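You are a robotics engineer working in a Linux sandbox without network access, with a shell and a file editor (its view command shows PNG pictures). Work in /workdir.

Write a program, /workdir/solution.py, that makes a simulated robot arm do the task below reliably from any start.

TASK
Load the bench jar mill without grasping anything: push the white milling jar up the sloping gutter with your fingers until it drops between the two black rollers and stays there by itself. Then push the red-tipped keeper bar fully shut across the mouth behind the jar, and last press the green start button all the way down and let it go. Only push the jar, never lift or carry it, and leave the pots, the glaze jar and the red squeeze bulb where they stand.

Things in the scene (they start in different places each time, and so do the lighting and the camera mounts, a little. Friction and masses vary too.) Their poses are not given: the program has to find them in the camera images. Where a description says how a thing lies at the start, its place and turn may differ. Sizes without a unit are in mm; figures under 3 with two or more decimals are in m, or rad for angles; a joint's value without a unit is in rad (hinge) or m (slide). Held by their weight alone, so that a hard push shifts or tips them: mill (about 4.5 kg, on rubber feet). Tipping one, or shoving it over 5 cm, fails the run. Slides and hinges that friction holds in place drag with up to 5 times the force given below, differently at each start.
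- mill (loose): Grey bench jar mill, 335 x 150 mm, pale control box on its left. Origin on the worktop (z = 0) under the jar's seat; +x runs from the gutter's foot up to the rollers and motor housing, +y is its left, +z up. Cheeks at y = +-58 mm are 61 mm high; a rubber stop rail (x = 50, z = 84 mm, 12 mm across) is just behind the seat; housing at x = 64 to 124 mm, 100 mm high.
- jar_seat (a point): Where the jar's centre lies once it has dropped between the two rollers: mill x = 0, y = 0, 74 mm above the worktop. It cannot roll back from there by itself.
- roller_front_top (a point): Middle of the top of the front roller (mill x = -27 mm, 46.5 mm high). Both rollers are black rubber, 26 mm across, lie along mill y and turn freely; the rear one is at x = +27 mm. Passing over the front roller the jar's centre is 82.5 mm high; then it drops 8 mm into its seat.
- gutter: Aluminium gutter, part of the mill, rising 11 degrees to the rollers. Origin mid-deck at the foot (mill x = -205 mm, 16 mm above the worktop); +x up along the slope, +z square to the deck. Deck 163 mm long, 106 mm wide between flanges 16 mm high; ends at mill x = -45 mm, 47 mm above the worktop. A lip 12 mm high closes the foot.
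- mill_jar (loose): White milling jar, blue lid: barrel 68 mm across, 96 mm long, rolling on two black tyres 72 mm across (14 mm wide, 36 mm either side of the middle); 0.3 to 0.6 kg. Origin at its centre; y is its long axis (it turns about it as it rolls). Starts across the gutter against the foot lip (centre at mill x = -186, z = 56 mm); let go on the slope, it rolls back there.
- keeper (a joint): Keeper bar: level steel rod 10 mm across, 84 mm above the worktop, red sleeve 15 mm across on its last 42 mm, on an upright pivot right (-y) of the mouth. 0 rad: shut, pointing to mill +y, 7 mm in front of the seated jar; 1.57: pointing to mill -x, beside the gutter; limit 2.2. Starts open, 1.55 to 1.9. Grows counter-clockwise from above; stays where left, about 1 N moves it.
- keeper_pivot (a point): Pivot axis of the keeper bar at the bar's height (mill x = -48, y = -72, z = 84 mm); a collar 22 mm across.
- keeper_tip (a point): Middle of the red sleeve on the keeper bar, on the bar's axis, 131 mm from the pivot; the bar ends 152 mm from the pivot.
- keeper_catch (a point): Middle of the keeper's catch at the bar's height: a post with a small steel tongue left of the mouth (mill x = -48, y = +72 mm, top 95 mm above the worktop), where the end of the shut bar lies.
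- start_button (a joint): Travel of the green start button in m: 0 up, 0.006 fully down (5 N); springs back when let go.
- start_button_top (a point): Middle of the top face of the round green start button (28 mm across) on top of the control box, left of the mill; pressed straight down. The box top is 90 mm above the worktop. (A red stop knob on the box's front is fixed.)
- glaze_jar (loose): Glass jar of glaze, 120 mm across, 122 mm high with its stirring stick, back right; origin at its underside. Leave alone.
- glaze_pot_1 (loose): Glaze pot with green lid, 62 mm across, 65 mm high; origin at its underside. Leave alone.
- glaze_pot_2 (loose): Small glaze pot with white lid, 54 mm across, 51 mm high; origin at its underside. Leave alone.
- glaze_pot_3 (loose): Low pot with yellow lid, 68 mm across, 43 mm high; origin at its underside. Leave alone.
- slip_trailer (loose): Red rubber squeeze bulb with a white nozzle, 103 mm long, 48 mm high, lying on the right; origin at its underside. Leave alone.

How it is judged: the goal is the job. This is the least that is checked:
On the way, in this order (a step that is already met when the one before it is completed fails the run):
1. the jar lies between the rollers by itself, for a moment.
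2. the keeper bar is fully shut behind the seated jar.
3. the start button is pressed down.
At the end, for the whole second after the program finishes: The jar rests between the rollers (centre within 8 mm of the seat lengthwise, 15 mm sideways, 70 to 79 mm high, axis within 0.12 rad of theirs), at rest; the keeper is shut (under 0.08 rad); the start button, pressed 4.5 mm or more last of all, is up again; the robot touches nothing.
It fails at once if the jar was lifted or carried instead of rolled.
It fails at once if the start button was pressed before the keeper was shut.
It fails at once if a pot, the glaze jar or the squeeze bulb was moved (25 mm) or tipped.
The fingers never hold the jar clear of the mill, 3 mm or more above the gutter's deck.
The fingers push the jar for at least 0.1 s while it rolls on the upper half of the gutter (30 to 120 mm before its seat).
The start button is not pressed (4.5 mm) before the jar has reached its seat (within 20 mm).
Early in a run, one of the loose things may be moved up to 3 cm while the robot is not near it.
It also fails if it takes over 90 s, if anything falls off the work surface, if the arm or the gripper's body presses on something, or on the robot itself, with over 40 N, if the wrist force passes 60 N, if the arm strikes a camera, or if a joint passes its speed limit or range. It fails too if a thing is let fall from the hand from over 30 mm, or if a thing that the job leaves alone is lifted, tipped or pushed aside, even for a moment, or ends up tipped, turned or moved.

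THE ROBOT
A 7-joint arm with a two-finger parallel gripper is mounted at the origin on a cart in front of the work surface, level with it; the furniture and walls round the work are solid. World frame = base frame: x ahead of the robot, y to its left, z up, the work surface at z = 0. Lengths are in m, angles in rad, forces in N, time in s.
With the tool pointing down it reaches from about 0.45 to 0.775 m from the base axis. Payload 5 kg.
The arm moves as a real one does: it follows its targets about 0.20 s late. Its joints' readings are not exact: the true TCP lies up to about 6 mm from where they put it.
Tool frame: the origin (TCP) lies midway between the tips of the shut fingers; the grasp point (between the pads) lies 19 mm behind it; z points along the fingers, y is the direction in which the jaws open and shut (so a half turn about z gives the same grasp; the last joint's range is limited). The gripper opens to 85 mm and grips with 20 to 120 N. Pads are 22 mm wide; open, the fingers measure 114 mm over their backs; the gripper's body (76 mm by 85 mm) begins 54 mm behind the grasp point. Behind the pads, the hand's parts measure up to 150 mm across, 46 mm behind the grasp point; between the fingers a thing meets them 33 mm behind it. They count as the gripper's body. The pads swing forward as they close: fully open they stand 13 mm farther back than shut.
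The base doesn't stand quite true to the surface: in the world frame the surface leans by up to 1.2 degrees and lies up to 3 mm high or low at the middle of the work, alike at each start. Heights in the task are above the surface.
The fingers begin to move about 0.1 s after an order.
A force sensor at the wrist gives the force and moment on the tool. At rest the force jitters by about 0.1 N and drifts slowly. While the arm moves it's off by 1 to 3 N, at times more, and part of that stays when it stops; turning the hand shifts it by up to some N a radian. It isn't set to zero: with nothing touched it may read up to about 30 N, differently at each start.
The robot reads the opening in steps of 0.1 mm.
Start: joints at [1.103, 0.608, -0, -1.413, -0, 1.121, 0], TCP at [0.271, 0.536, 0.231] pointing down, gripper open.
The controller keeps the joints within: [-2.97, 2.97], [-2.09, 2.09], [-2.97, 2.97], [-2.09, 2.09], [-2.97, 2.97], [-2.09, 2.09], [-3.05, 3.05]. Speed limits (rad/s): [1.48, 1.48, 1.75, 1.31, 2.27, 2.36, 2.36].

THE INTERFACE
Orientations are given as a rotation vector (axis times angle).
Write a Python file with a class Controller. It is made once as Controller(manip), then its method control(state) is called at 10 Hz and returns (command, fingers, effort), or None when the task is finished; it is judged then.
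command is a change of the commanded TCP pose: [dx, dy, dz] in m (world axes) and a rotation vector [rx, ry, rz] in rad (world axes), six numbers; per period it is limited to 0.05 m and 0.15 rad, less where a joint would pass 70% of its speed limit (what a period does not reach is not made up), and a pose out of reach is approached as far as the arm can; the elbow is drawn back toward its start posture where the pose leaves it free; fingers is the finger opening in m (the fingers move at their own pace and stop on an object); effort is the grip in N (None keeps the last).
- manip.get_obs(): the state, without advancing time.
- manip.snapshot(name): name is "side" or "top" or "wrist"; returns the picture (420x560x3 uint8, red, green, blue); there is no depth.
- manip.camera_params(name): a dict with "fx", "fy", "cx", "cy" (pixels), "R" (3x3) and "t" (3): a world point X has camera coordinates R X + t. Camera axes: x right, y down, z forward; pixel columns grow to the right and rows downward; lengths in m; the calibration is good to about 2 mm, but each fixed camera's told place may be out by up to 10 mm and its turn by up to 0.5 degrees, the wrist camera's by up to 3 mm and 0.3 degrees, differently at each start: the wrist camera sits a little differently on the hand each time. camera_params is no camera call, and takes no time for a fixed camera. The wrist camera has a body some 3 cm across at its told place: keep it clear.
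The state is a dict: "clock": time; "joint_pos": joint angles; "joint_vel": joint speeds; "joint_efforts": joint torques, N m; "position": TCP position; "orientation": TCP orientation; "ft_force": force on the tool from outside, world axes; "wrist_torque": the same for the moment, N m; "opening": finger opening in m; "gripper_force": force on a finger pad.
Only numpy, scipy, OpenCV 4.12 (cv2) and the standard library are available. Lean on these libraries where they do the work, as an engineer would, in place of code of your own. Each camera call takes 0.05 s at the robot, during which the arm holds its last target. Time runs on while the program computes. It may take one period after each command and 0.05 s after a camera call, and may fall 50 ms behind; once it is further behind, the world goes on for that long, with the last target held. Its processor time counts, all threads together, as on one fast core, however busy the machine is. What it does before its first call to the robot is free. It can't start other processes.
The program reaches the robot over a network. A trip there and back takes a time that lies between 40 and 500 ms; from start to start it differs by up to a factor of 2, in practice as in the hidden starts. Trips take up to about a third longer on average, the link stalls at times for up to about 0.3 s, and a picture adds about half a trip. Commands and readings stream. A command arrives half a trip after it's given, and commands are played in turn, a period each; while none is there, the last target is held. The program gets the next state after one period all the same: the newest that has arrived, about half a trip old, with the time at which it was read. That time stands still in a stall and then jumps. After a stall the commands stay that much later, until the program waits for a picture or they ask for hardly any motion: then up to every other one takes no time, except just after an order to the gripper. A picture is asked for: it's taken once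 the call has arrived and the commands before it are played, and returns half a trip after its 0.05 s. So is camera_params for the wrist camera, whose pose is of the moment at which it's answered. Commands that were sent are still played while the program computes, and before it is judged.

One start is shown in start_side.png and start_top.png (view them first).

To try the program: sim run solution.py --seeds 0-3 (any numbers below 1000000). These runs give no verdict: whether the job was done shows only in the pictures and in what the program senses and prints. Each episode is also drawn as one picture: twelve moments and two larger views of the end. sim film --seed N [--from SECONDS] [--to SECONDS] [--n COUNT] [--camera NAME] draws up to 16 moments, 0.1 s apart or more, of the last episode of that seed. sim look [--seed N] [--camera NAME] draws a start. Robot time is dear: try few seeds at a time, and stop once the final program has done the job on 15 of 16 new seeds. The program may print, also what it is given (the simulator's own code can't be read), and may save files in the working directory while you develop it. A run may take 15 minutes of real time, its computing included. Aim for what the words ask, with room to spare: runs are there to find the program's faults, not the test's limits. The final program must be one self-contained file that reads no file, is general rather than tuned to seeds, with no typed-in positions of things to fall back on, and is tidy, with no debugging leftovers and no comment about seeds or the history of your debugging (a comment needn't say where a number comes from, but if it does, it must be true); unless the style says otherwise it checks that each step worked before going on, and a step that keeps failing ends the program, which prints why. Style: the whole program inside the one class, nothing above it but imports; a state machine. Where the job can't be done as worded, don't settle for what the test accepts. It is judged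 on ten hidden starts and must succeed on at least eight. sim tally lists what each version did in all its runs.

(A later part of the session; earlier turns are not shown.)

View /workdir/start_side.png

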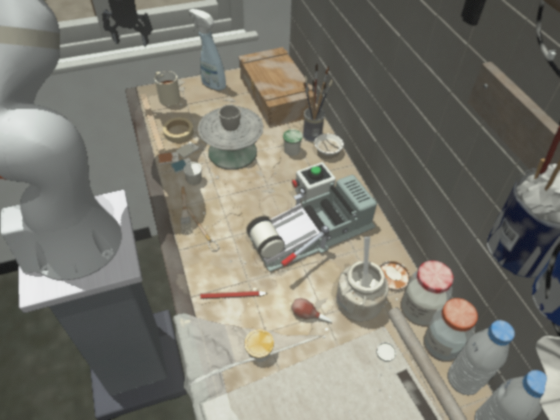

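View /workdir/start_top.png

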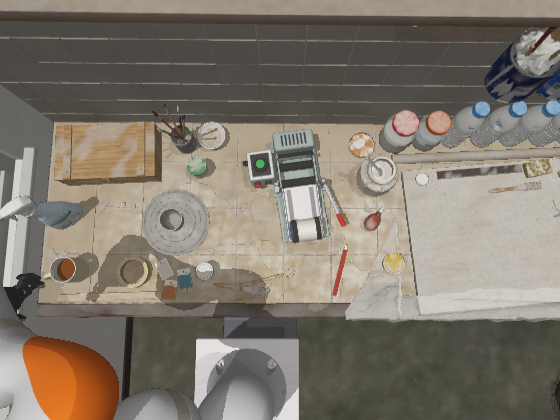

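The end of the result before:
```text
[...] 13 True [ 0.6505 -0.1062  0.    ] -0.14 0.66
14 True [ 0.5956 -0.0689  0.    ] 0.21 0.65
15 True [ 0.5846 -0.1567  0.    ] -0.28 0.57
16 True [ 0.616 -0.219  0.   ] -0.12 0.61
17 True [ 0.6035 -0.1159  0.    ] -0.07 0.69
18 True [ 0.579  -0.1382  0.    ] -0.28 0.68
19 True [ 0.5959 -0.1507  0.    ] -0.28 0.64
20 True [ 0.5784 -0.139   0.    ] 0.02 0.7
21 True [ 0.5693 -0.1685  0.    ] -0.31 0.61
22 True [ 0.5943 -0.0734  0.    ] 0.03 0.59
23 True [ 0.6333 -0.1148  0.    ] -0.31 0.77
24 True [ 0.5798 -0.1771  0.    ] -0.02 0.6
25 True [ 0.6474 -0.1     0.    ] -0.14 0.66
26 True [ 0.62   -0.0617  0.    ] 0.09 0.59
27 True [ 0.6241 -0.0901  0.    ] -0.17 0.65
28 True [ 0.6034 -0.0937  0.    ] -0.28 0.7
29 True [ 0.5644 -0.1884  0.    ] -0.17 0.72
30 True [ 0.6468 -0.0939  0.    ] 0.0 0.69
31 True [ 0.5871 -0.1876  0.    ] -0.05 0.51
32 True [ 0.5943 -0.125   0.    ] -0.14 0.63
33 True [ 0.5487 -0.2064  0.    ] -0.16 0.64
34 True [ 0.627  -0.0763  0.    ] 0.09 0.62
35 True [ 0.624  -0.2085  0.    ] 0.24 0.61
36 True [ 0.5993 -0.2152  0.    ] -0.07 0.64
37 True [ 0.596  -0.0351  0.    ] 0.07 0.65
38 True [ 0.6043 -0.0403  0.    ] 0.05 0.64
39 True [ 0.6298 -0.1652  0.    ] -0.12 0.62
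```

```bash
cd /workdir; cat > wrap.txt <<'E'


import pickle
Base=Controller
class Controller(Base):
    def __init__(s,m):
        s.log=[];s.views=[];s.tag='';np.set_printoptions(precision=4,suppress=True);super().__init__(m)
    def look(s,n):
        v=super().look(n);s.views.append((s.obs['clock'],n,v));return v
    def measure_jar(s,v):
        r=super().measure_jar(v);print(f"{s.obs['clock']:.1f}",s.state,'mill',s.mill_origin,s.mill_turn.as_euler('xyz'),'jar',r,None if r is None else s.jar_scores(v,r[None]));return r
    def measure_keeper(s,v):
        r=super().measure_keeper(v);print('   keeper',r);return r
    def feel(s,*a):
        s.tag='feel';r=yield from super().feel(*a);s.tag='';print('   feel',r);return r
    def control(s,st):
        r=super().control(st)
        if s.mill_turn is not None: s.log.append((s.state+s.tag,st,s.pose.copy(),s.mill_origin.copy(),s.mill_turn.as_matrix()))
        if r is None:
            n='d/run_%04d.pkl'%(abs(s.log[0][1]['ft_force'][0])*1e4%1e4);print(n);pickle.dump((s.log,s.views),open(n,'wb'))
        return r
E
cat > show.py <<'E'
import pickle,sys,numpy as np
np.set_printoptions(precision=1,suppress=True,floatmode='fixed')
L,V=pickle.load(open(sys.argv[1],'rb'));last=None
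for i,(n,st,p,o,R) in enumerate(L):
    if n[:4]!=last: f0=st['ft_force'];last=n[:4]
    if any(n.startswith(a) for a in sys.argv[2:]) and (i%3==0 or 'feel' in n or 'feel' in L[i-8][0]): print(n,f"{st['clock']:.1f}",'cmd',(p[:3]-o)@R*1e3,f'{np.degrees(p[4]):.0f}','at',(st['position']-o)@R*1e3,'F',(st['ft_force']-f0)@R)
E
cat solution.py wrap.txt > dbg.py; sim run dbg.py --seeds 2; python3 show.py $(ls -t d/run*|head -1) roll shut press
```

```text
seed 2: ran (60.88 s, 0.08 s of it while the program computed)
  peaks (forces smoothed over 0.04 s; joint_speed as a share of its limit): {'wrist_N': 18.11, 'joint_speed': 0.49}
  printed:
    7.8 inspect mill [ 0.6415 -0.1125 -0.002 ] [-0.0171 -0.0102 -0.2411] jar [-0.187 -0.001  0.025] [0.7428]
       keeper 1.5780000000000016
    10.9 roll_jar mill [ 0.6415 -0.1125 -0.002 ] [-0.0171 -0.0102 -0.2411] jar [-0.187 -0.001  0.   ] [0.9772]
    23.9 inspect mill [ 0.6414 -0.1125 -0.0022] [-0.0186 -0.0082 -0.24  ] jar [ 0.    -0.002  0.   ] [0.9618]
       keeper 1.5780000000000016
       feel 0.006103725053913283
    46.0 inspect mill [ 0.6416 -0.1122 -0.0028] [-0.0141 -0.0044 -0.2372] jar [-0.001 -0.002  0.   ] [0.9554]
       keeper 0.0020000000000001406
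       feel 0.0093491328170473
    58.6 inspect mill [ 0.6418 -0.112  -0.0031] [-0.0116 -0.0056 -0.2364] jar [-0.001 -0.002  0.   ] [0.9632]
       keeper 0.0020000000000001406
    Done: jar seated, keeper shut, start button pressed and released.
    d/run_3506.pkl
seed 2 drawn, picture: /workdir/pics/film_3_2.png
1 run
roll_jar 7.8 cmd [-75.3  -3.4 330.4] -0 at [-73.3  -3.5 332.7] F [0.0 0.0 0.0]
roll_jar 8.8 cmd [-100.3   -3.3  300.4] -1 at [-73.3  -3.5 332.7] F [ 0.0 -0.2  0.3]
roll_jar 9.1 cmd [-143.5   -3.0  248.6] -2 at [-79.1  -3.4 325.7] F [ 0.5 -1.1 -0.6]
roll_jar 9.4 cmd [-191.2   -2.7  191.4] -3 at [-103.6   -3.2  295.7] F [-0.5  0.1  0.6]
roll_jar 9.7 cmd [-229.8   -2.5  145.1] -3 at [-148.3   -2.9  241.4] F [ 0.9 -1.5 -0.9]
roll_jar 10.0 cmd [-245.7   -2.4  126.0] -4 at [-188.4   -2.6  193.6] F [-1.1  0.6  1.5]
roll_jar 10.3 cmd [-245.7   -2.4  126.0] -4 at [-223.8   -2.4  151.4] F [ 0.3 -0.5 -1.4]
roll_jar 10.6 cmd [-245.7   -2.4  126.0] -4 at [-243.8   -2.4  128.3] F [-0.6 -0.1 -1.7]
roll_jar 10.9 cmd [-245.7   -2.4  125.0] -4 at [-245.6   -2.4  126.2] F [-0.0 -0.2 -0.1]
roll_jar 12.0 cmd [-245.9   -2.1  112.0] -4 at [-245.7   -2.4  126.0] F [ 0.0 -0.4 -0.2]
roll_jar 12.3 cmd [-246.1   -1.8   90.0] -4 at [-245.7   -2.3  122.7] F [-0.0 -0.1  0.0]
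roll_jar 12.6 cmd [-246.3   -1.4   66.7] -4 at [-245.8   -2.1  109.1] F [-0.1 -1.0 -0.4]
roll_jar 12.9 cmd [-246.5   -1.1   49.9] -4 at [-246.0   -1.7   85.9] F [-0.8 -0.2 -0.2]
roll_jar 13.2 cmd [-246.6   -1.0   46.0] -4 at [-246.3   -1.3   66.6] F [ 0.2 -0.6 -1.2]
roll_jar 13.5 cmd [-246.6   -1.0   46.0] -4 at [-246.5   -1.1   50.4] F [-0.4 -0.0 -0.7]
roll_jar 13.8 cmd [-246.4   -1.0   46.0] -4 at [-246.6   -1.0   46.2] F [ 0.1 -0.4 -0.6]
roll_jar 14.1 cmd [-244.5   -1.0   46.1] -3 at [-246.6   -1.0   46.0] F [ 0.3  0.2 -0.5]
roll_jar 14.4 cmd [-240.4   -1.0   46.3] -3 at [-246.2   -1.0   46.0] F [ 0.1 -0.2 -0.7]
roll_jar 14.7 cmd [-234.5   -1.0   46.5] -1 at [-244.0   -1.0   46.1] F [-0.1 -0.1 -0.2]
roll_jar 15.0 cmd [-226.9   -1.0   46.9] -0 at [-239.7   -1.0   46.3] F [-0.8 -0.5 -0.3]
roll_jar 15.3 cmd [-217.8   -1.0   47.3] 2 at [-233.8   -1.0   46.5] F [-0.8  0.0  0.3]
roll_jar 15.6 cmd [-207.4   -1.0   47.7] 3 at [-226.3   -1.0   46.8] F [-3.4 -0.3  2.2]
roll_jar 15.9 cmd [-196.0   -1.0   48.3] 6 at [-217.7   -1.0   47.2] F [-3.1  0.8  1.8]
roll_jar 16.2 cmd [-183.9   -1.0   48.8] 8 at [-207.0   -1.0   47.7] F [-2.9 -0.4  1.4]
roll_jar 16.5 cmd [-171.1   -1.0   49.5] 10 at [-195.2   -1.0   48.2] F [-2.4 -0.9  0.8]
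roll_jar 16.8 cmd [-158.0   -1.0   50.1] 12 at [-184.4   -1.0   48.7] F [-2.9 -0.7  0.6]
roll_jar 17.1 cmd [-144.7   -1.0   50.9] 15 at [-170.6   -1.0   49.4] F [-2.7  0.3 -0.1]
roll_jar 17.4 cmd [-131.7   -1.0   53.2] 15 at [-159.8   -1.0   50.0] F [-2.6  0.2  0.4]
roll_jar 17.7 cmd [-119.1   -1.0   55.7] 15 at [-147.2   -1.0   50.7] F [-2.2 -1.1 -0.2]
roll_jar 18.0 cmd [-106.9   -1.0   58.0] 15 at [-133.4   -1.0   52.9] F [-2.4 -1.1  0.7]
roll_jar 18.3 cmd [-95.4  -1.0  60.2] 15 at [-120.7   -1.0   55.3] F [-2.0  0.1  0.9]
roll_jar 18.6 cmd [-84.8  -1.0  61.2] 15 at [-109.8   -1.0   57.4] F [-2.6 -0.0 -0.3]
roll_jar 18.9 cmd [-75.2  -1.0  61.2] 15 at [-97.8  -1.0  59.7] F [-2.2  0.0 -0.2]
roll_jar 19.2 cmd [-67.1  -1.0  61.2] 15 at [-86.9  -1.0  61.0] F [-1.3 -0.5 -0.2]
roll_jar 19.5 cmd [-60.6  -1.0  60.6] 15 at [-76.6  -1.0  61.2] F [-0.3 -0.3 -0.5]
roll_jar 19.8 cmd [-56.0  -1.0  59.7] 15 at [-68.3  -1.0  61.2] F [-0.3 -0.2 -0.3]
roll_jar 20.1 cmd [-53.4  -1.0  59.0] 15 at [-61.4  -1.0  60.7] F [-0.5 -0.3 -0.6]
roll_jar 20.4 cmd [-52.9  -1.0  58.8] 15 at [-56.5  -1.0  59.8] F [-0.7 -0.2 -0.1]
roll_jar 20.7 cmd [-52.9  -1.0  58.8] 15 at [-53.7  -1.0  59.1] F [-0.3  0.2 -0.7]
roll_jar 21.0 cmd [-60.9  -1.0  60.1] 15 at [-52.9  -1.0  58.9] F [-0.6  0.1 -0.3]
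roll_jar 21.3 cmd [-60.5  -1.6  94.9] 15 at [-53.2  -1.0  58.9] F [-0.3  0.1 -0.3]
roll_jar 21.6 cmd [-60.2  -2.2 129.8] 15 at [-59.6  -1.1  67.0] F [-1.6  0.3 -1.1]
shut_keeper 24.8 cmd [-86.6  -2.7 326.4] 0 at [-85.5  -0.4 330.0] F [0.1 0.3 0.0]
shut_keeper 25.1 cmd [-91.9 -13.2 309.4] 0 at [-85.6  -0.5 329.9] F [ 0.0  0.4 -0.2]
shut_keeper 25.4 cmd [-100.1  -29.9  282.6] 0 at [-87.2  -3.7 324.7] F [-0.5 -0.3 -0.8]
shut_keeper 25.6 cmd [-110.0  -49.8  250.6] 0 at [-91.0 -11.6 312.0] F [0.6 1.0 0.8]
shut_keeper 25.9 cmd [-120.2  -70.3  217.7] 0 at [-98.3 -26.7 287.8] F [ 0.5 -0.2 -0.4]
shut_keeper 26.2 cmd [-129.1  -88.3  188.7] 0 at [-108.1  -46.7  255.8] F [ 0.6  0.1 -0.2]
shut_keeper 26.6 cmd [-135.5 -101.2  167.9] 0 at [-118.8  -68.1  221.4] F [ 2.1  0.3 -1.0]
shut_keeper 26.9 cmd [-138.0 -106.2  160.0] 0 at [-126.7  -84.0  195.8] F [ 1.9  1.4 -0.8]
shut_keeper 27.1 cmd [-138.0 -106.2  160.0] 0 at [-133.3  -97.0  174.9] F [ 1.6  2.5 -1.6]
shut_keeper 27.5 cmd [-138.0 -106.2  160.0] 0 at [-137.4 -105.0  161.8] F [ 2.0  2.0 -0.8]
shut_keeper 27.8 cmd [-138.0 -106.2  160.0] 0 at [-137.9 -106.1  160.1] F [ 2.1  2.8 -0.2]
shut_keeper 28.0 cmd [-138.0 -106.2  160.0] 0 at [-138.0 -106.2  160.0] F [ 2.2  2.5 -0.3]
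shut_keeper 28.4 cmd [-138.0 -106.2  160.0] 0 at [-138.0 -106.2  160.0] F [ 2.0  2.7 -0.3]
shut_keeper 28.7 cmd [-138.0 -106.2  160.0] 0 at [-138.0 -106.2  160.0] F [ 2.4  2.4 -0.2]
shut_keeper 29.0 cmd [-138.0 -106.1  158.7] 0 at [-138.0 -106.2  160.0] F [ 2.2  2.4 -0.2]
shut_keeper 29.2 cmd [-138.1 -105.8  142.1] 0 at [-138.0 -106.2  160.0] F [2.1 2.7 0.1]
shut_keeper 29.6 cmd [-138.3 -105.3  115.0] 0 at [-137.9 -106.2  159.1] F [2.1 2.7 0.1]
shut_keeper 29.9 cmd [-138.5 -104.8   87.8] 0 at [-138.0 -105.9  147.1] F [ 1.5  1.6 -0.5]
shut_keeper 30.2 cmd [-138.7 -104.5   71.3] 0 at [-138.1 -105.5  123.4] F [1.0 2.2 0.4]
shut_keeper 30.5 cmd [-138.7 -104.5   70.0] 0 at [-138.4 -105.0   95.3] F [ 2.0  1.6 -0.7]
shut_keeper 30.6 cmd [-138.7 -104.5   70.0] 0 at [-138.5 -104.7   82.7] F [ 1.3  2.0 -0.6]
shut_keeper 31.1 cmd [-138.7 -104.5   70.0] 0 at [-138.7 -104.5   70.4] F [ 2.1  2.4 -0.7]
shut_keeper 31.4 cmd [-138.7 -104.5   70.0] 0 at [-138.7 -104.5   70.0] F [ 2.0  2.3 -0.4]
shut_keeper 31.6 cmd [-138.7 -104.5   70.0] 0 at [-138.7 -104.5   70.0] F [ 2.4  2.4 -0.3]
shut_keeper 31.9 cmd [-138.7 -104.5   70.0] 0 at [-138.7 -104.5   70.0] F [ 2.3  2.6 -0.5]
shut_keeper 32.2 cmd [-138.7 -104.5   70.0] 0 at [-138.7 -104.5   70.0] F [ 2.0  2.3 -0.4]
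shut_keeper 32.6 cmd [-139.8 -101.1   70.0] 0 at [-138.7 -104.5   70.0] F [ 2.2  2.6 -0.5]
shut_keeper 32.9 cmd [-142.3  -91.5   70.0] 0 at [-138.7 -104.5   70.0] F [ 2.0  2.4 -0.3]
shut_keeper 33.1 cmd [-144.2  -76.8   70.0] 0 at [-139.1 -103.4   70.0] F [ 2.0  2.0 -0.5]
shut_keeper 33.5 cmd [-143.4  -58.4   70.0] 0 at [-141.1  -96.6   70.0] F [ 2.2  2.1 -0.0]
shut_keeper 33.8 cmd [-138.3  -38.4   70.0] 0 at [-143.5  -83.8   70.0] F [ 0.5 -2.3  2.0]
shut_keeper 34.1 cmd [-128.6  -19.2   70.0] 0 at [-144.0  -67.0   70.0] F [ 0.8 -1.3  3.6]
shut_keeper 34.3 cmd [-115.2   -3.0   70.0] 0 at [-141.7  -50.9   70.0] F [ 0.3 -1.5  3.0]
shut_keeper 34.7 cmd [-100.1    9.0   70.0] 0 at [-133.3  -28.0   69.9] F [-1.3 -1.2  1.4]
shut_keeper 35.0 cmd [-85.8  16.6  70.0] 0 at [-122.2  -11.2   69.9] F [-2.6 -0.9  2.2]
shut_keeper 35.3 cmd [-74.8  20.5  70.0] 0 at [-107.1    3.7   69.9] F [-1.9 -1.4  2.7]
shut_keeper 35.5 cmd [-69.1  22.0  70.0] 0 at [-93.1  12.9  70.0] F [-3.8  0.2  2.0]
shut_keeper 35.9 cmd [-68.7  22.1  70.0] 0 at [-80.3  18.6  69.9] F [-2.6 -0.3  2.2]
shut_keeper 36.2 cmd [-68.7  22.1  70.0] 0 at [-71.8  21.3  69.9] F [-3.7  0.2  0.6]
shut_keeper 36.5 cmd [-68.7  22.1  70.0] 0 at [-69.2  22.0  69.9] F [-3.7 -0.7  1.1]
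shut_keeper 36.8 cmd [-68.7  22.1  70.0] 0 at [-69.0  22.0  69.9] F [-3.6 -0.5  1.5]
shut_keeper 37.0 cmd [-68.7  22.1  70.0] 0 at [-69.0  22.0  69.9] F [-3.6 -0.3  1.8]
shut_keeper 37.4 cmd [-68.7  22.1  70.0] 0 at [-69.0  22.1  70.0] F [-3.6 -0.0  2.1]
shut_keeper 37.6 cmd [-68.7  22.1  70.0] 0 at [-69.0  22.1  70.0] F [-3.5 -0.1  2.1]
shut_keeperfeel 37.6 cmd [-68.3  22.1  70.0] 0 at [-69.0  22.1  70.0] F [-3.5 -0.1  2.1]
shut_keeperfeel 37.9 cmd [-67.9  22.1  70.0] 0 at [-69.0  22.1  70.0] F [-3.5  0.0  2.0]
shut_keeperfeel 37.9 cmd [-67.8  22.1  70.0] 0 at [-69.0  22.1  70.0] F [-3.6  0.1  2.1]
shut_keeperfeel 38.1 cmd [-67.8  22.1  70.0] 0 at [-69.0  22.1  70.0] F [-3.2 -0.1  2.3]
shut_keeperfeel 38.2 cmd [-67.8  22.1  70.0] 0 at [-69.0  22.1  70.0] F [-3.6  0.1  1.8]
shut_keeperfeel 38.3 cmd [-67.8  22.1  70.0] 0 at [-69.0  22.1  70.0] F [-3.4  0.2  2.0]
shut_keeperfeel 38.4 cmd [-67.7  22.1  70.0] 0 at [-68.9  22.1  70.0] F [-3.5  0.6  2.3]
shut_keeperfeel 38.5 cmd [-67.3  22.1  70.0] 0 at [-68.5  22.1  70.0] F [-3.5  0.6  1.6]
shut_keeperfeel 38.5 cmd [-67.0  22.1  70.0] 0 at [-68.2  22.1  70.0] F [-3.6  1.1  1.7]
shut_keeperfeel 38.7 cmd [-66.8  22.1  70.0] 0 at [-68.0  22.2  70.0] F [-3.6  1.1  1.5]
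shut_keeperfeel 38.8 cmd [-66.7  22.1  70.0] 0 at [-67.9  22.2  70.0] F [-3.7  1.1  1.6]
shut_keeperfeel 38.9 cmd [-66.6  22.1  70.0] 0 at [-67.8  22.2  70.0] F [-3.7  1.3  1.7]
shut_keeperfeel 39.0 cmd [-66.6  22.1  70.0] 0 at [-67.8  22.2  70.0] F [-3.6  1.1  1.7]
shut_keeperfeel 39.0 cmd [-66.5  22.1  70.0] 0 at [-67.7  22.2  70.0] F [-3.7  1.3  1.7]
shut_keeperfeel 39.1 cmd [-66.3  22.1  70.0] 0 at [-67.5  22.2  70.0] F [-3.6  1.9  1.7]
shut_keeperfeel 39.3 cmd [-66.0  22.1  70.0] 0 at [-67.2  22.2  70.0] F [-3.9  1.8  1.5]
shut_keeperfeel 39.4 cmd [-65.8  22.1  70.0] 0 at [-67.0  22.2  70.0] F [-3.6  1.7  1.7]
shut_keeperfeel 39.5 cmd [-65.6  22.1  70.0] 0 at [-66.8  22.2  70.0] F [-3.8  1.7  1.4]
shut_keeperfeel 39.6 cmd [-65.5  22.1  70.0] 0 at [-66.7  22.2  70.0] F [-3.9  1.8  1.5]
shut_keeperfeel 39.6 cmd [-65.5  22.1  70.0] 0 at [-66.7  22.2  70.0] F [-3.8  1.8  1.8]
shut_keeperfeel 39.7 cmd [-65.4  22.1  70.0] 0 at [-66.6  22.2  70.0] F [-3.9  1.7  1.8]
shut_keeperfeel 39.8 cmd [-65.2  22.1  70.0] 0 at [-66.4  22.2  70.0] F [-3.8  2.2  1.4]
shut_keeperfeel 40.0 cmd [-64.9  22.1  70.0] 0 at [-66.1  22.3  70.0] F [-4.2  2.1  1.4]
shut_keeperfeel 40.1 cmd [-64.7  22.1  70.0] 0 at [-65.9  22.3  70.0] F [-4.1  2.2  1.5]
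shut_keeperfeel 40.2 cmd [-64.6  22.1  70.0] 0 at [-65.8  22.3  70.0] F [-3.8  2.0  1.5]
shut_keeperfeel 40.3 cmd [-64.5  22.1  70.0] 0 at [-65.7  22.3  70.0] F [-3.8  1.7  1.3]
shut_keeperfeel 40.3 cmd [-64.4  22.1  70.0] 0 at [-65.6  22.3  70.0] F [-3.8  2.2  1.0]
shut_keeperfeel 40.5 cmd [-64.3  22.1  70.0] 0 at [-65.5  22.3  70.0] F [-3.7  2.3  1.1]
shut_keeperfeel 40.6 cmd [-64.1  22.1  70.0] 0 at [-65.3  22.3  70.0] F [-4.0  2.2  1.2]
shut_keeperfeel 40.7 cmd [-63.9  22.1  70.0] 0 at [-65.1  22.3  70.0] F [-3.7  2.4  1.5]
shut_keeperfeel 40.8 cmd [-63.7  22.1  70.0] 0 at [-64.9  22.3  70.0] F [-4.1  2.3  1.2]
shut_keeperfeel 40.9 cmd [-63.5  22.1  70.0] 0 at [-64.7  22.3  70.0] F [-4.0  2.6  1.0]
shut_keeperfeel 41.0 cmd [-63.4  22.1  70.0] 0 at [-64.6  22.3  70.0] F [-4.0  2.7  1.1]
shut_keeperfeel 41.1 cmd [-63.3  22.1  70.0] 0 at [-64.5  22.3  70.0] F [-3.8  2.5  0.9]
shut_keeperfeel 41.2 cmd [-63.2  22.1  70.0] 0 at [-64.4  22.3  70.0] F [-4.0  2.5  1.2]
shut_keeperfeel 41.2 cmd [-63.0  22.1  70.0] 0 at [-64.2  22.3  70.0] F [-4.0  2.7  1.1]
shut_keeperfeel 41.4 cmd [-62.8  22.1  70.0] 0 at [-64.0  22.3  70.0] F [-3.8  2.1  0.8]
shut_keeperfeel 41.5 cmd [-62.7  22.1  70.0] 0 at [-63.9  22.3  70.0] F [-4.0  2.7  0.4]
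shut_keeperfeel 41.6 cmd [-62.5  22.1  70.0] 0 at [-63.7  22.3  70.0] F [-3.7  2.4  0.6]
shut_keeperfeel 41.7 cmd [-62.3  22.1  70.0] 0 at [-63.5  22.3  70.0] F [-3.9  2.5  0.7]
shut_keeperfeel 41.8 cmd [-62.2  22.1  70.0] 0 at [-63.4  22.3  70.0] F [-3.8  2.8  0.9]
shut_keeperfeel 41.9 cmd [-62.1  22.1  70.0] 0 at [-63.3  22.3  70.0] F [-4.1  2.7  0.8]
shut_keeperfeel 42.0 cmd [-61.9  22.1  70.0] 0 at [-63.1  22.3  70.0] F [-3.9  3.0  0.5]
shut_keeperfeel 42.0 cmd [-61.9  22.1  70.0] 0 at [-63.1  22.3  70.0] F [-4.1  2.9  0.7]
shut_keeperfeel 42.2 cmd [-61.7  22.1  70.0] 0 at [-62.9  22.3  69.9] F [-5.5  3.2  1.2]
shut_keeperfeel 42.2 cmd [-61.6  22.1  70.0] 0 at [-62.8  22.3  69.9] F [-6.4  3.0  1.6]
shut_keeperfeel 42.4 cmd [-61.6  22.1  70.0] 0 at [-62.8  22.3  69.9] F [-7.7  3.0  2.6]
shut_keeperfeel 42.5 cmd [-61.5  22.1  70.0] 0 at [-62.7  22.3  69.9] F [-8.6  3.2  3.4]
shut_keeperfeel 42.5 cmd [-61.5  22.1  70.0] 0 at [-62.7  22.3  69.9] F [-9.6  3.1  3.7]
shut_keeper 42.7 cmd [-62.7  22.0  70.0] 0 at [-62.6  22.3  69.9] F [-10.9   2.9   4.6]
shut_keeper 42.8 cmd [-65.7  21.9  70.0] 0 at [-62.6  22.3  69.9] F [-11.6   3.1   4.9]
shut_keeper 42.8 cmd [-69.2  21.7  70.1] 0 at [-62.5  22.3  69.9] F [-12.3   3.0   5.3]
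shut_keeper 43.0 cmd [-72.2  21.5  70.1] 0 at [-62.5  22.3  69.8] F [-13.3   2.7   5.7]
shut_keeper 43.1 cmd [-73.5  21.5  70.1] 0 at [-62.5  22.3  69.8] F [-14.1   2.7   6.2]
shut_keeper 43.1 cmd [-73.4  21.4  74.0] 0 at [-62.5  22.3  69.8] F [-14.2   3.0   6.6]
shut_keeper 43.2 cmd [-73.4  21.2  84.0] 0 at [-62.5  22.3  69.8] F [-12.0   3.2   5.4]
shut_keeper 43.4 cmd [-73.2  21.0  97.6] 0 at [-63.2  22.2  69.9] F [-0.8  1.5 -0.6]
shut_keeper 43.7 cmd [-72.9  20.2 136.2] 0 at [-70.5  21.6  70.1] F [ 0.2  0.4 -0.6]
press_button 46.9 cmd [-80.1   6.6 321.8] 1 at [-86.0   1.4 330.4] F [ 0.2 -0.1 -0.4]
press_button 47.2 cmd [-53.4  29.4 284.6] 5 at [-85.8   1.6 330.1] F [ 0.2  0.3 -0.3]
press_button 47.5 cmd [-16.6  60.8 233.2] 11 at [-75.9   9.7 316.6] F [-0.5 -0.7  0.8]
press_button 47.8 cmd [ 18.3  90.5 184.7] 16 at [-49.0  32.2 279.3] F [-0.0 -1.9  1.3]
press_button 48.1 cmd [ 38.9 108.1 156.0] 20 at [-17.8  58.6 236.0] F [ 1.8 -0.7 -1.1]
press_button 48.4 cmd [ 40.5 109.5 149.3] 20 at [ 21.0  92.0 181.7] F [-0.1  0.8 -0.8]
press_button 48.7 cmd [ 40.4 109.7 133.4] 20 at [ 38.1 107.2 157.2] F [-0.5  0.8 -1.2]
press_button 49.0 cmd [ 40.4 109.9 120.0] 20 at [ 40.7 109.4 147.2] F [-0.6  0.3  0.5]
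press_button 49.3 cmd [ 40.4 109.9 118.8] 20 at [ 40.7 109.8 131.7] F [ 0.2  0.3 -0.6]
press_button 49.6 cmd [ 40.4 109.9 118.8] 20 at [ 40.6 109.9 121.0] F [ 0.1  0.5 -0.1]
press_buttonfeel 49.8 cmd [ 40.4 109.9 118.4] 20 at [ 40.6 109.9 119.0] F [-0.0  0.2 -0.3]
press_buttonfeel 49.9 cmd [ 40.4 109.9 118.0] 20 at [ 40.6 109.9 118.9] F [-0.2  0.2 -0.3]
press_buttonfeel 50.0 cmd [ 40.4 109.9 117.6] 20 at [ 40.6 109.9 118.8] F [-0.0  0.2 -0.5]
press_buttonfeel 50.1 cmd [ 40.4 109.9 117.6] 20 at [ 40.6 109.9 118.8] F [-0.2  0.2 -0.3]
press_buttonfeel 50.2 cmd [ 40.4 109.9 117.6] 20 at [ 40.6 109.9 118.8] F [-0.3  0.1 -0.1]
press_buttonfeel 50.3 cmd [ 40.4 109.9 117.3] 20 at [ 40.6 109.9 118.5] F [-0.2  0.3 -0.1]
press_buttonfeel 50.4 cmd [ 40.4 109.9 117.1] 20 at [ 40.6 109.9 118.3] F [-0.2  0.4 -0.3]
press_buttonfeel 50.5 cmd [ 40.4 109.9 116.7] 20 at [ 40.6 109.9 117.9] F [-0.2  0.2 -0.1]
press_buttonfeel 50.6 cmd [ 40.4 109.9 116.6] 20 at [ 40.6 109.9 117.8] F [-0.1  0.0 -0.1]
press_buttonfeel 50.7 cmd [ 40.4 109.9 116.5] 20 at [ 40.6 109.9 117.7] F [-0.0  0.3 -0.4]
press_buttonfeel 50.8 cmd [ 40.4 109.9 116.3] 20 at [ 40.6 109.9 117.5] F [-0.1  0.4 -0.3]
press_buttonfeel 50.9 cmd [ 40.4 109.9 116.1] 20 at [ 40.6 109.9 117.3] F [ 0.3  0.2 -0.1]
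press_buttonfeel 51.0 cmd [ 40.4 109.9 115.8] 20 at [ 40.6 109.9 117.0] F [-0.1  0.2 -0.2]
press_buttonfeel 51.1 cmd [ 40.4 109.9 115.6] 20 at [ 40.6 109.9 116.8] F [-0.1  0.3 -0.3]
press_buttonfeel 51.2 cmd [ 40.4 109.9 115.4] 20 at [ 40.6 109.9 116.6] F [-0.2  0.5 -0.3]
press_buttonfeel 51.3 cmd [ 40.4 109.9 115.2] 20 at [ 40.6 109.9 116.4] F [-0.3  0.3 -0.2]
press_buttonfeel 51.4 cmd [ 40.4 109.9 115.0] 20 at [ 40.6 109.9 116.2] F [-0.2  0.4 -0.1]
press_buttonfeel 51.5 cmd [ 40.4 109.9 114.9] 20 at [ 40.6 109.9 116.1] F [-0.2  0.3 -0.0]
press_buttonfeel 51.6 cmd [ 40.4 109.9 114.7] 20 at [ 40.7 110.0 115.9] F [-0.5  0.2  1.5]
press_buttonfeel 51.7 cmd [ 40.4 109.9 114.5] 20 at [ 40.7 110.0 115.7] F [-0.6  0.2  1.6]
press_buttonfeel 51.8 cmd [ 40.4 109.9 114.3] 20 at [ 40.7 110.0 115.5] F [-0.6  0.5  1.1]
press_buttonfeel 51.9 cmd [ 40.4 109.9 114.1] 20 at [ 40.7 110.0 115.3] F [-1.0  0.5  1.6]
press_buttonfeel 52.0 cmd [ 40.4 109.9 113.9] 20 at [ 40.7 110.0 115.1] F [-0.8  0.1  1.8]
press_buttonfeel 52.1 cmd [ 40.4 109.9 113.8] 20 at [ 40.7 110.0 115.0] F [-0.5  0.3  1.9]
press_buttonfeel 52.2 cmd [ 40.4 109.9 113.5] 20 at [ 40.7 110.0 114.7] F [-0.9  0.4  1.9]
press_buttonfeel 52.3 cmd [ 40.4 109.9 113.4] 20 at [ 40.7 110.0 114.6] F [-0.6  0.6  1.9]
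press_buttonfeel 52.4 cmd [ 40.4 109.9 113.2] 20 at [ 40.7 110.0 114.4] F [-0.9  0.5  1.8]
press_buttonfeel 52.5 cmd [ 40.4 109.9 113.0] 20 at [ 40.7 110.0 114.2] F [-0.7  0.5  2.1]
press_buttonfeel 52.6 cmd [ 40.4 109.9 112.8] 20 at [ 40.7 110.0 114.0] F [-1.2  0.5  2.4]
press_buttonfeel 52.7 cmd [ 40.4 109.9 112.7] 20 at [ 40.7 110.0 113.9] F [-1.1  0.3  2.3]
press_buttonfeel 52.8 cmd [ 40.4 109.9 112.4] 20 at [ 40.7 110.0 113.6] F [-1.3  0.3  2.4]
press_buttonfeel 52.9 cmd [ 40.4 109.9 112.3] 20 at [ 40.7 110.0 113.5] F [-1.1  0.5  2.4]
press_buttonfeel 53.0 cmd [ 40.4 109.9 112.1] 20 at [ 40.7 110.0 113.3] F [-1.0  0.2  2.4]
press_buttonfeel 53.1 cmd [ 40.4 109.9 111.9] 20 at [ 40.7 110.0 113.1] F [-1.1  0.1  2.4]
press_buttonfeel 53.2 cmd [ 40.4 109.9 111.7] 20 at [ 40.7 110.0 112.9] F [-1.5  0.5  2.9]
press_buttonfeel 53.3 cmd [ 40.4 109.9 111.6] 20 at [ 40.7 110.0 112.8] F [-1.5  0.3  2.9]
press_buttonfeel 53.4 cmd [ 40.4 109.9 111.4] 20 at [ 40.7 110.0 112.6] F [-1.6  0.4  2.7]
press_buttonfeel 53.5 cmd [ 40.4 109.9 111.2] 20 at [ 40.7 110.0 112.4] F [-1.5  0.6  2.7]
press_buttonfeel 53.6 cmd [ 40.4 109.9 111.1] 20 at [ 40.7 110.0 112.3] F [-2.2  0.9  2.5]
press_buttonfeel 53.7 cmd [ 40.4 109.9 110.9] 20 at [ 40.7 110.0 112.1] F [-1.6  0.8  3.0]
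press_buttonfeel 53.8 cmd [ 40.4 109.9 110.7] 20 at [ 40.7 110.0 111.9] F [-1.8  0.9  3.2]
press_buttonfeel 53.9 cmd [ 40.4 109.9 110.5] 20 at [ 40.7 110.0 111.7] F [-1.7  0.8  3.6]
press_buttonfeel 54.0 cmd [ 40.4 109.9 110.3] 20 at [ 40.7 110.0 111.5] F [-1.8  0.9  3.6]
press_buttonfeel 54.1 cmd [ 40.4 109.9 110.2] 20 at [ 40.7 110.0 111.4] F [-1.9  0.9  3.5]
press_buttonfeel 54.2 cmd [ 40.4 109.9 110.0] 20 at [ 40.7 110.1 111.2] F [-2.1  0.8  3.7]
press_buttonfeel 54.3 cmd [ 40.4 109.9 109.8] 20 at [ 40.7 110.1 111.0] F [-2.1  0.7  3.9]
press_buttonfeel 54.4 cmd [ 40.4 109.9 109.7] 20 at [ 40.7 110.1 110.9] F [-2.1  0.7  3.8]
press_buttonfeel 54.5 cmd [ 40.4 109.9 109.5] 20 at [ 40.7 110.1 110.7] F [-2.2  0.9  4.2]
press_buttonfeel 54.6 cmd [ 40.4 109.9 109.3] 20 at [ 40.7 110.1 110.5] F [-2.1  0.7  4.4]
press_buttonfeel 54.7 cmd [ 40.4 109.9 109.2] 20 at [ 40.7 110.1 110.4] F [-2.1  0.6  4.4]
press_buttonfeel 54.8 cmd [ 40.4 109.9 109.0] 20 at [ 40.7 110.1 110.2] F [-2.4  0.8  4.3]
press_buttonfeel 54.9 cmd [ 40.4 109.9 108.9] 20 at [ 40.7 110.1 110.1] F [-2.6  1.0  4.1]
press_buttonfeel 55.0 cmd [ 40.4 109.9 108.7] 20 at [ 40.7 110.1 109.9] F [-2.6  0.9  4.4]
press_buttonfeel 55.1 cmd [ 40.4 109.9 108.5] 20 at [ 40.7 110.1 109.7] F [-2.6  0.9  5.5]
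press_buttonfeel 55.2 cmd [ 40.4 109.9 108.4] 20 at [ 40.7 110.1 109.6] F [-3.5  0.7  7.1]
press_buttonfeel 55.3 cmd [ 40.4 109.9 108.3] 20 at [ 40.8 110.1 109.5] F [-4.4  0.8  9.2]
press_button 55.4 cmd [ 40.4 109.9 109.8] 20 at [ 40.8 110.1 109.4] F [-4.9  1.0 10.4]
press_button 55.5 cmd [ 40.4 109.9 114.0] 20 at [ 40.8 110.2 109.3] F [-5.8  0.8 12.4]
press_button 55.6 cmd [ 40.4 109.8 120.1] 20 at [ 40.8 110.2 109.2] F [-6.9  0.6 14.5]
press_button 55.7 cmd [ 40.4 109.7 127.2] 20 at [ 40.9 110.2 109.1] F [-7.6  0.6 15.9]
press_button 55.8 cmd [ 40.4 109.6 134.8] 20 at [ 40.9 110.2 109.1] F [-7.1  0.9 15.2]
press_button 55.9 cmd [ 40.5 109.6 142.0] 20 at [ 40.8 110.2 109.2] F [-6.8  0.6 13.8]
press_button 56.0 cmd [ 40.5 109.5 148.0] 20 at [ 40.7 110.0 112.3] F [-2.2 -0.5  2.0]
press_button 56.1 cmd [ 40.5 109.5 152.2] 20 at [ 40.7 109.9 116.7] F [ 0.4 -0.4  0.0]
press_button 56.2 cmd [ 40.5 109.4 153.8] 20 at [ 40.7 109.8 121.8] F [ 0.1  1.1 -0.6]
```

View /workdir/pics/film_3_2.png

```bash
cd /workdir; f=$(sim film --seed 2 --from 14.8 --to 20.5 --n 16 --camera wrist | grep -o '/workdir.*png'); cp $f d/a.png; echo $f
```

View /workdir/d/a.png

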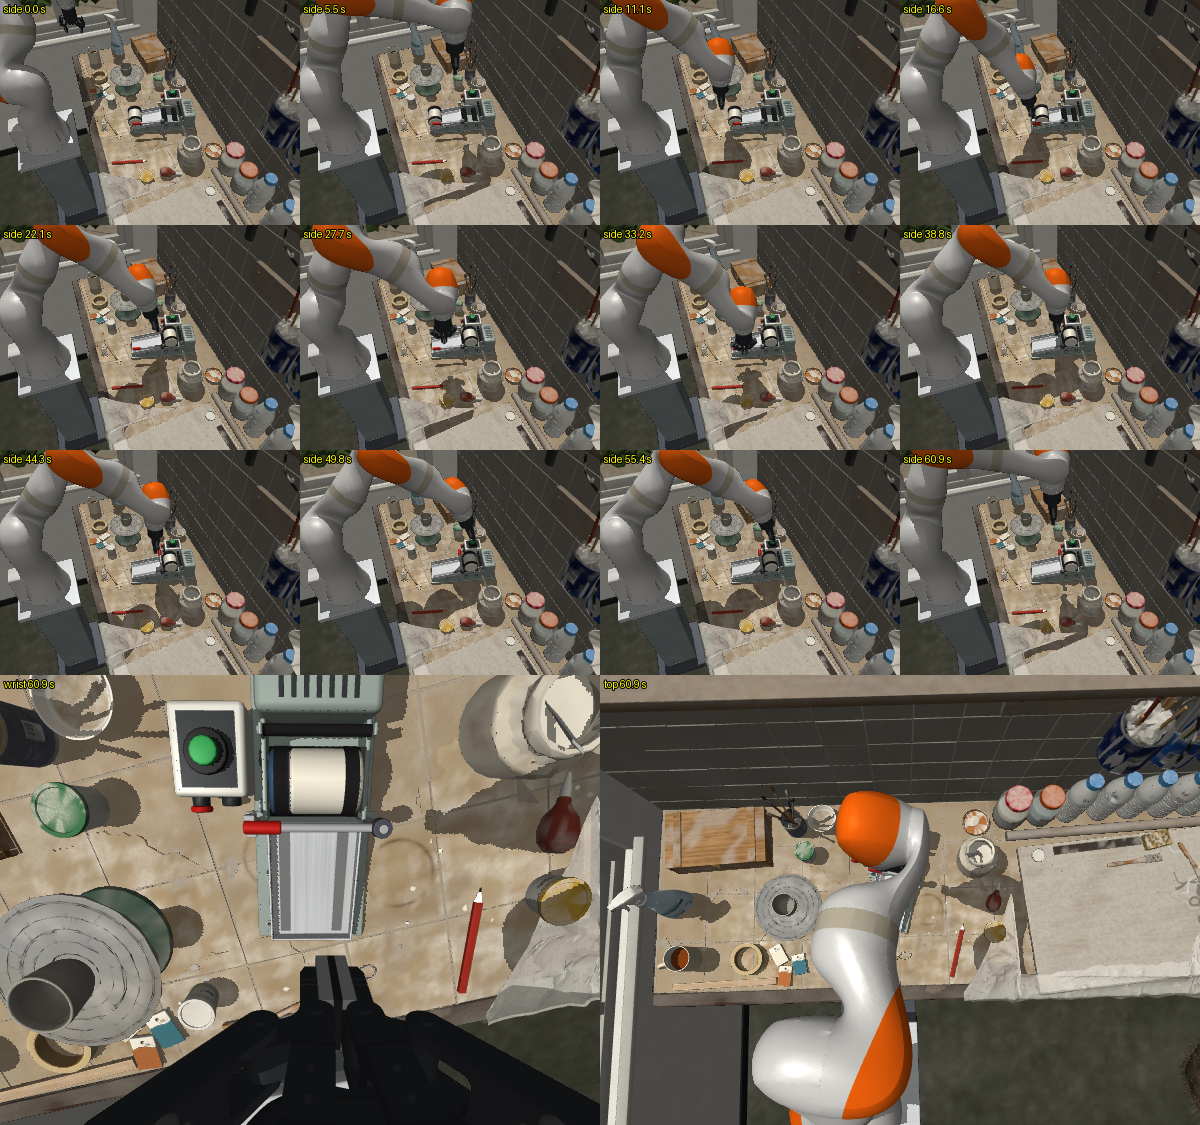

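```text
/workdir/pics/part_0_2.png
```

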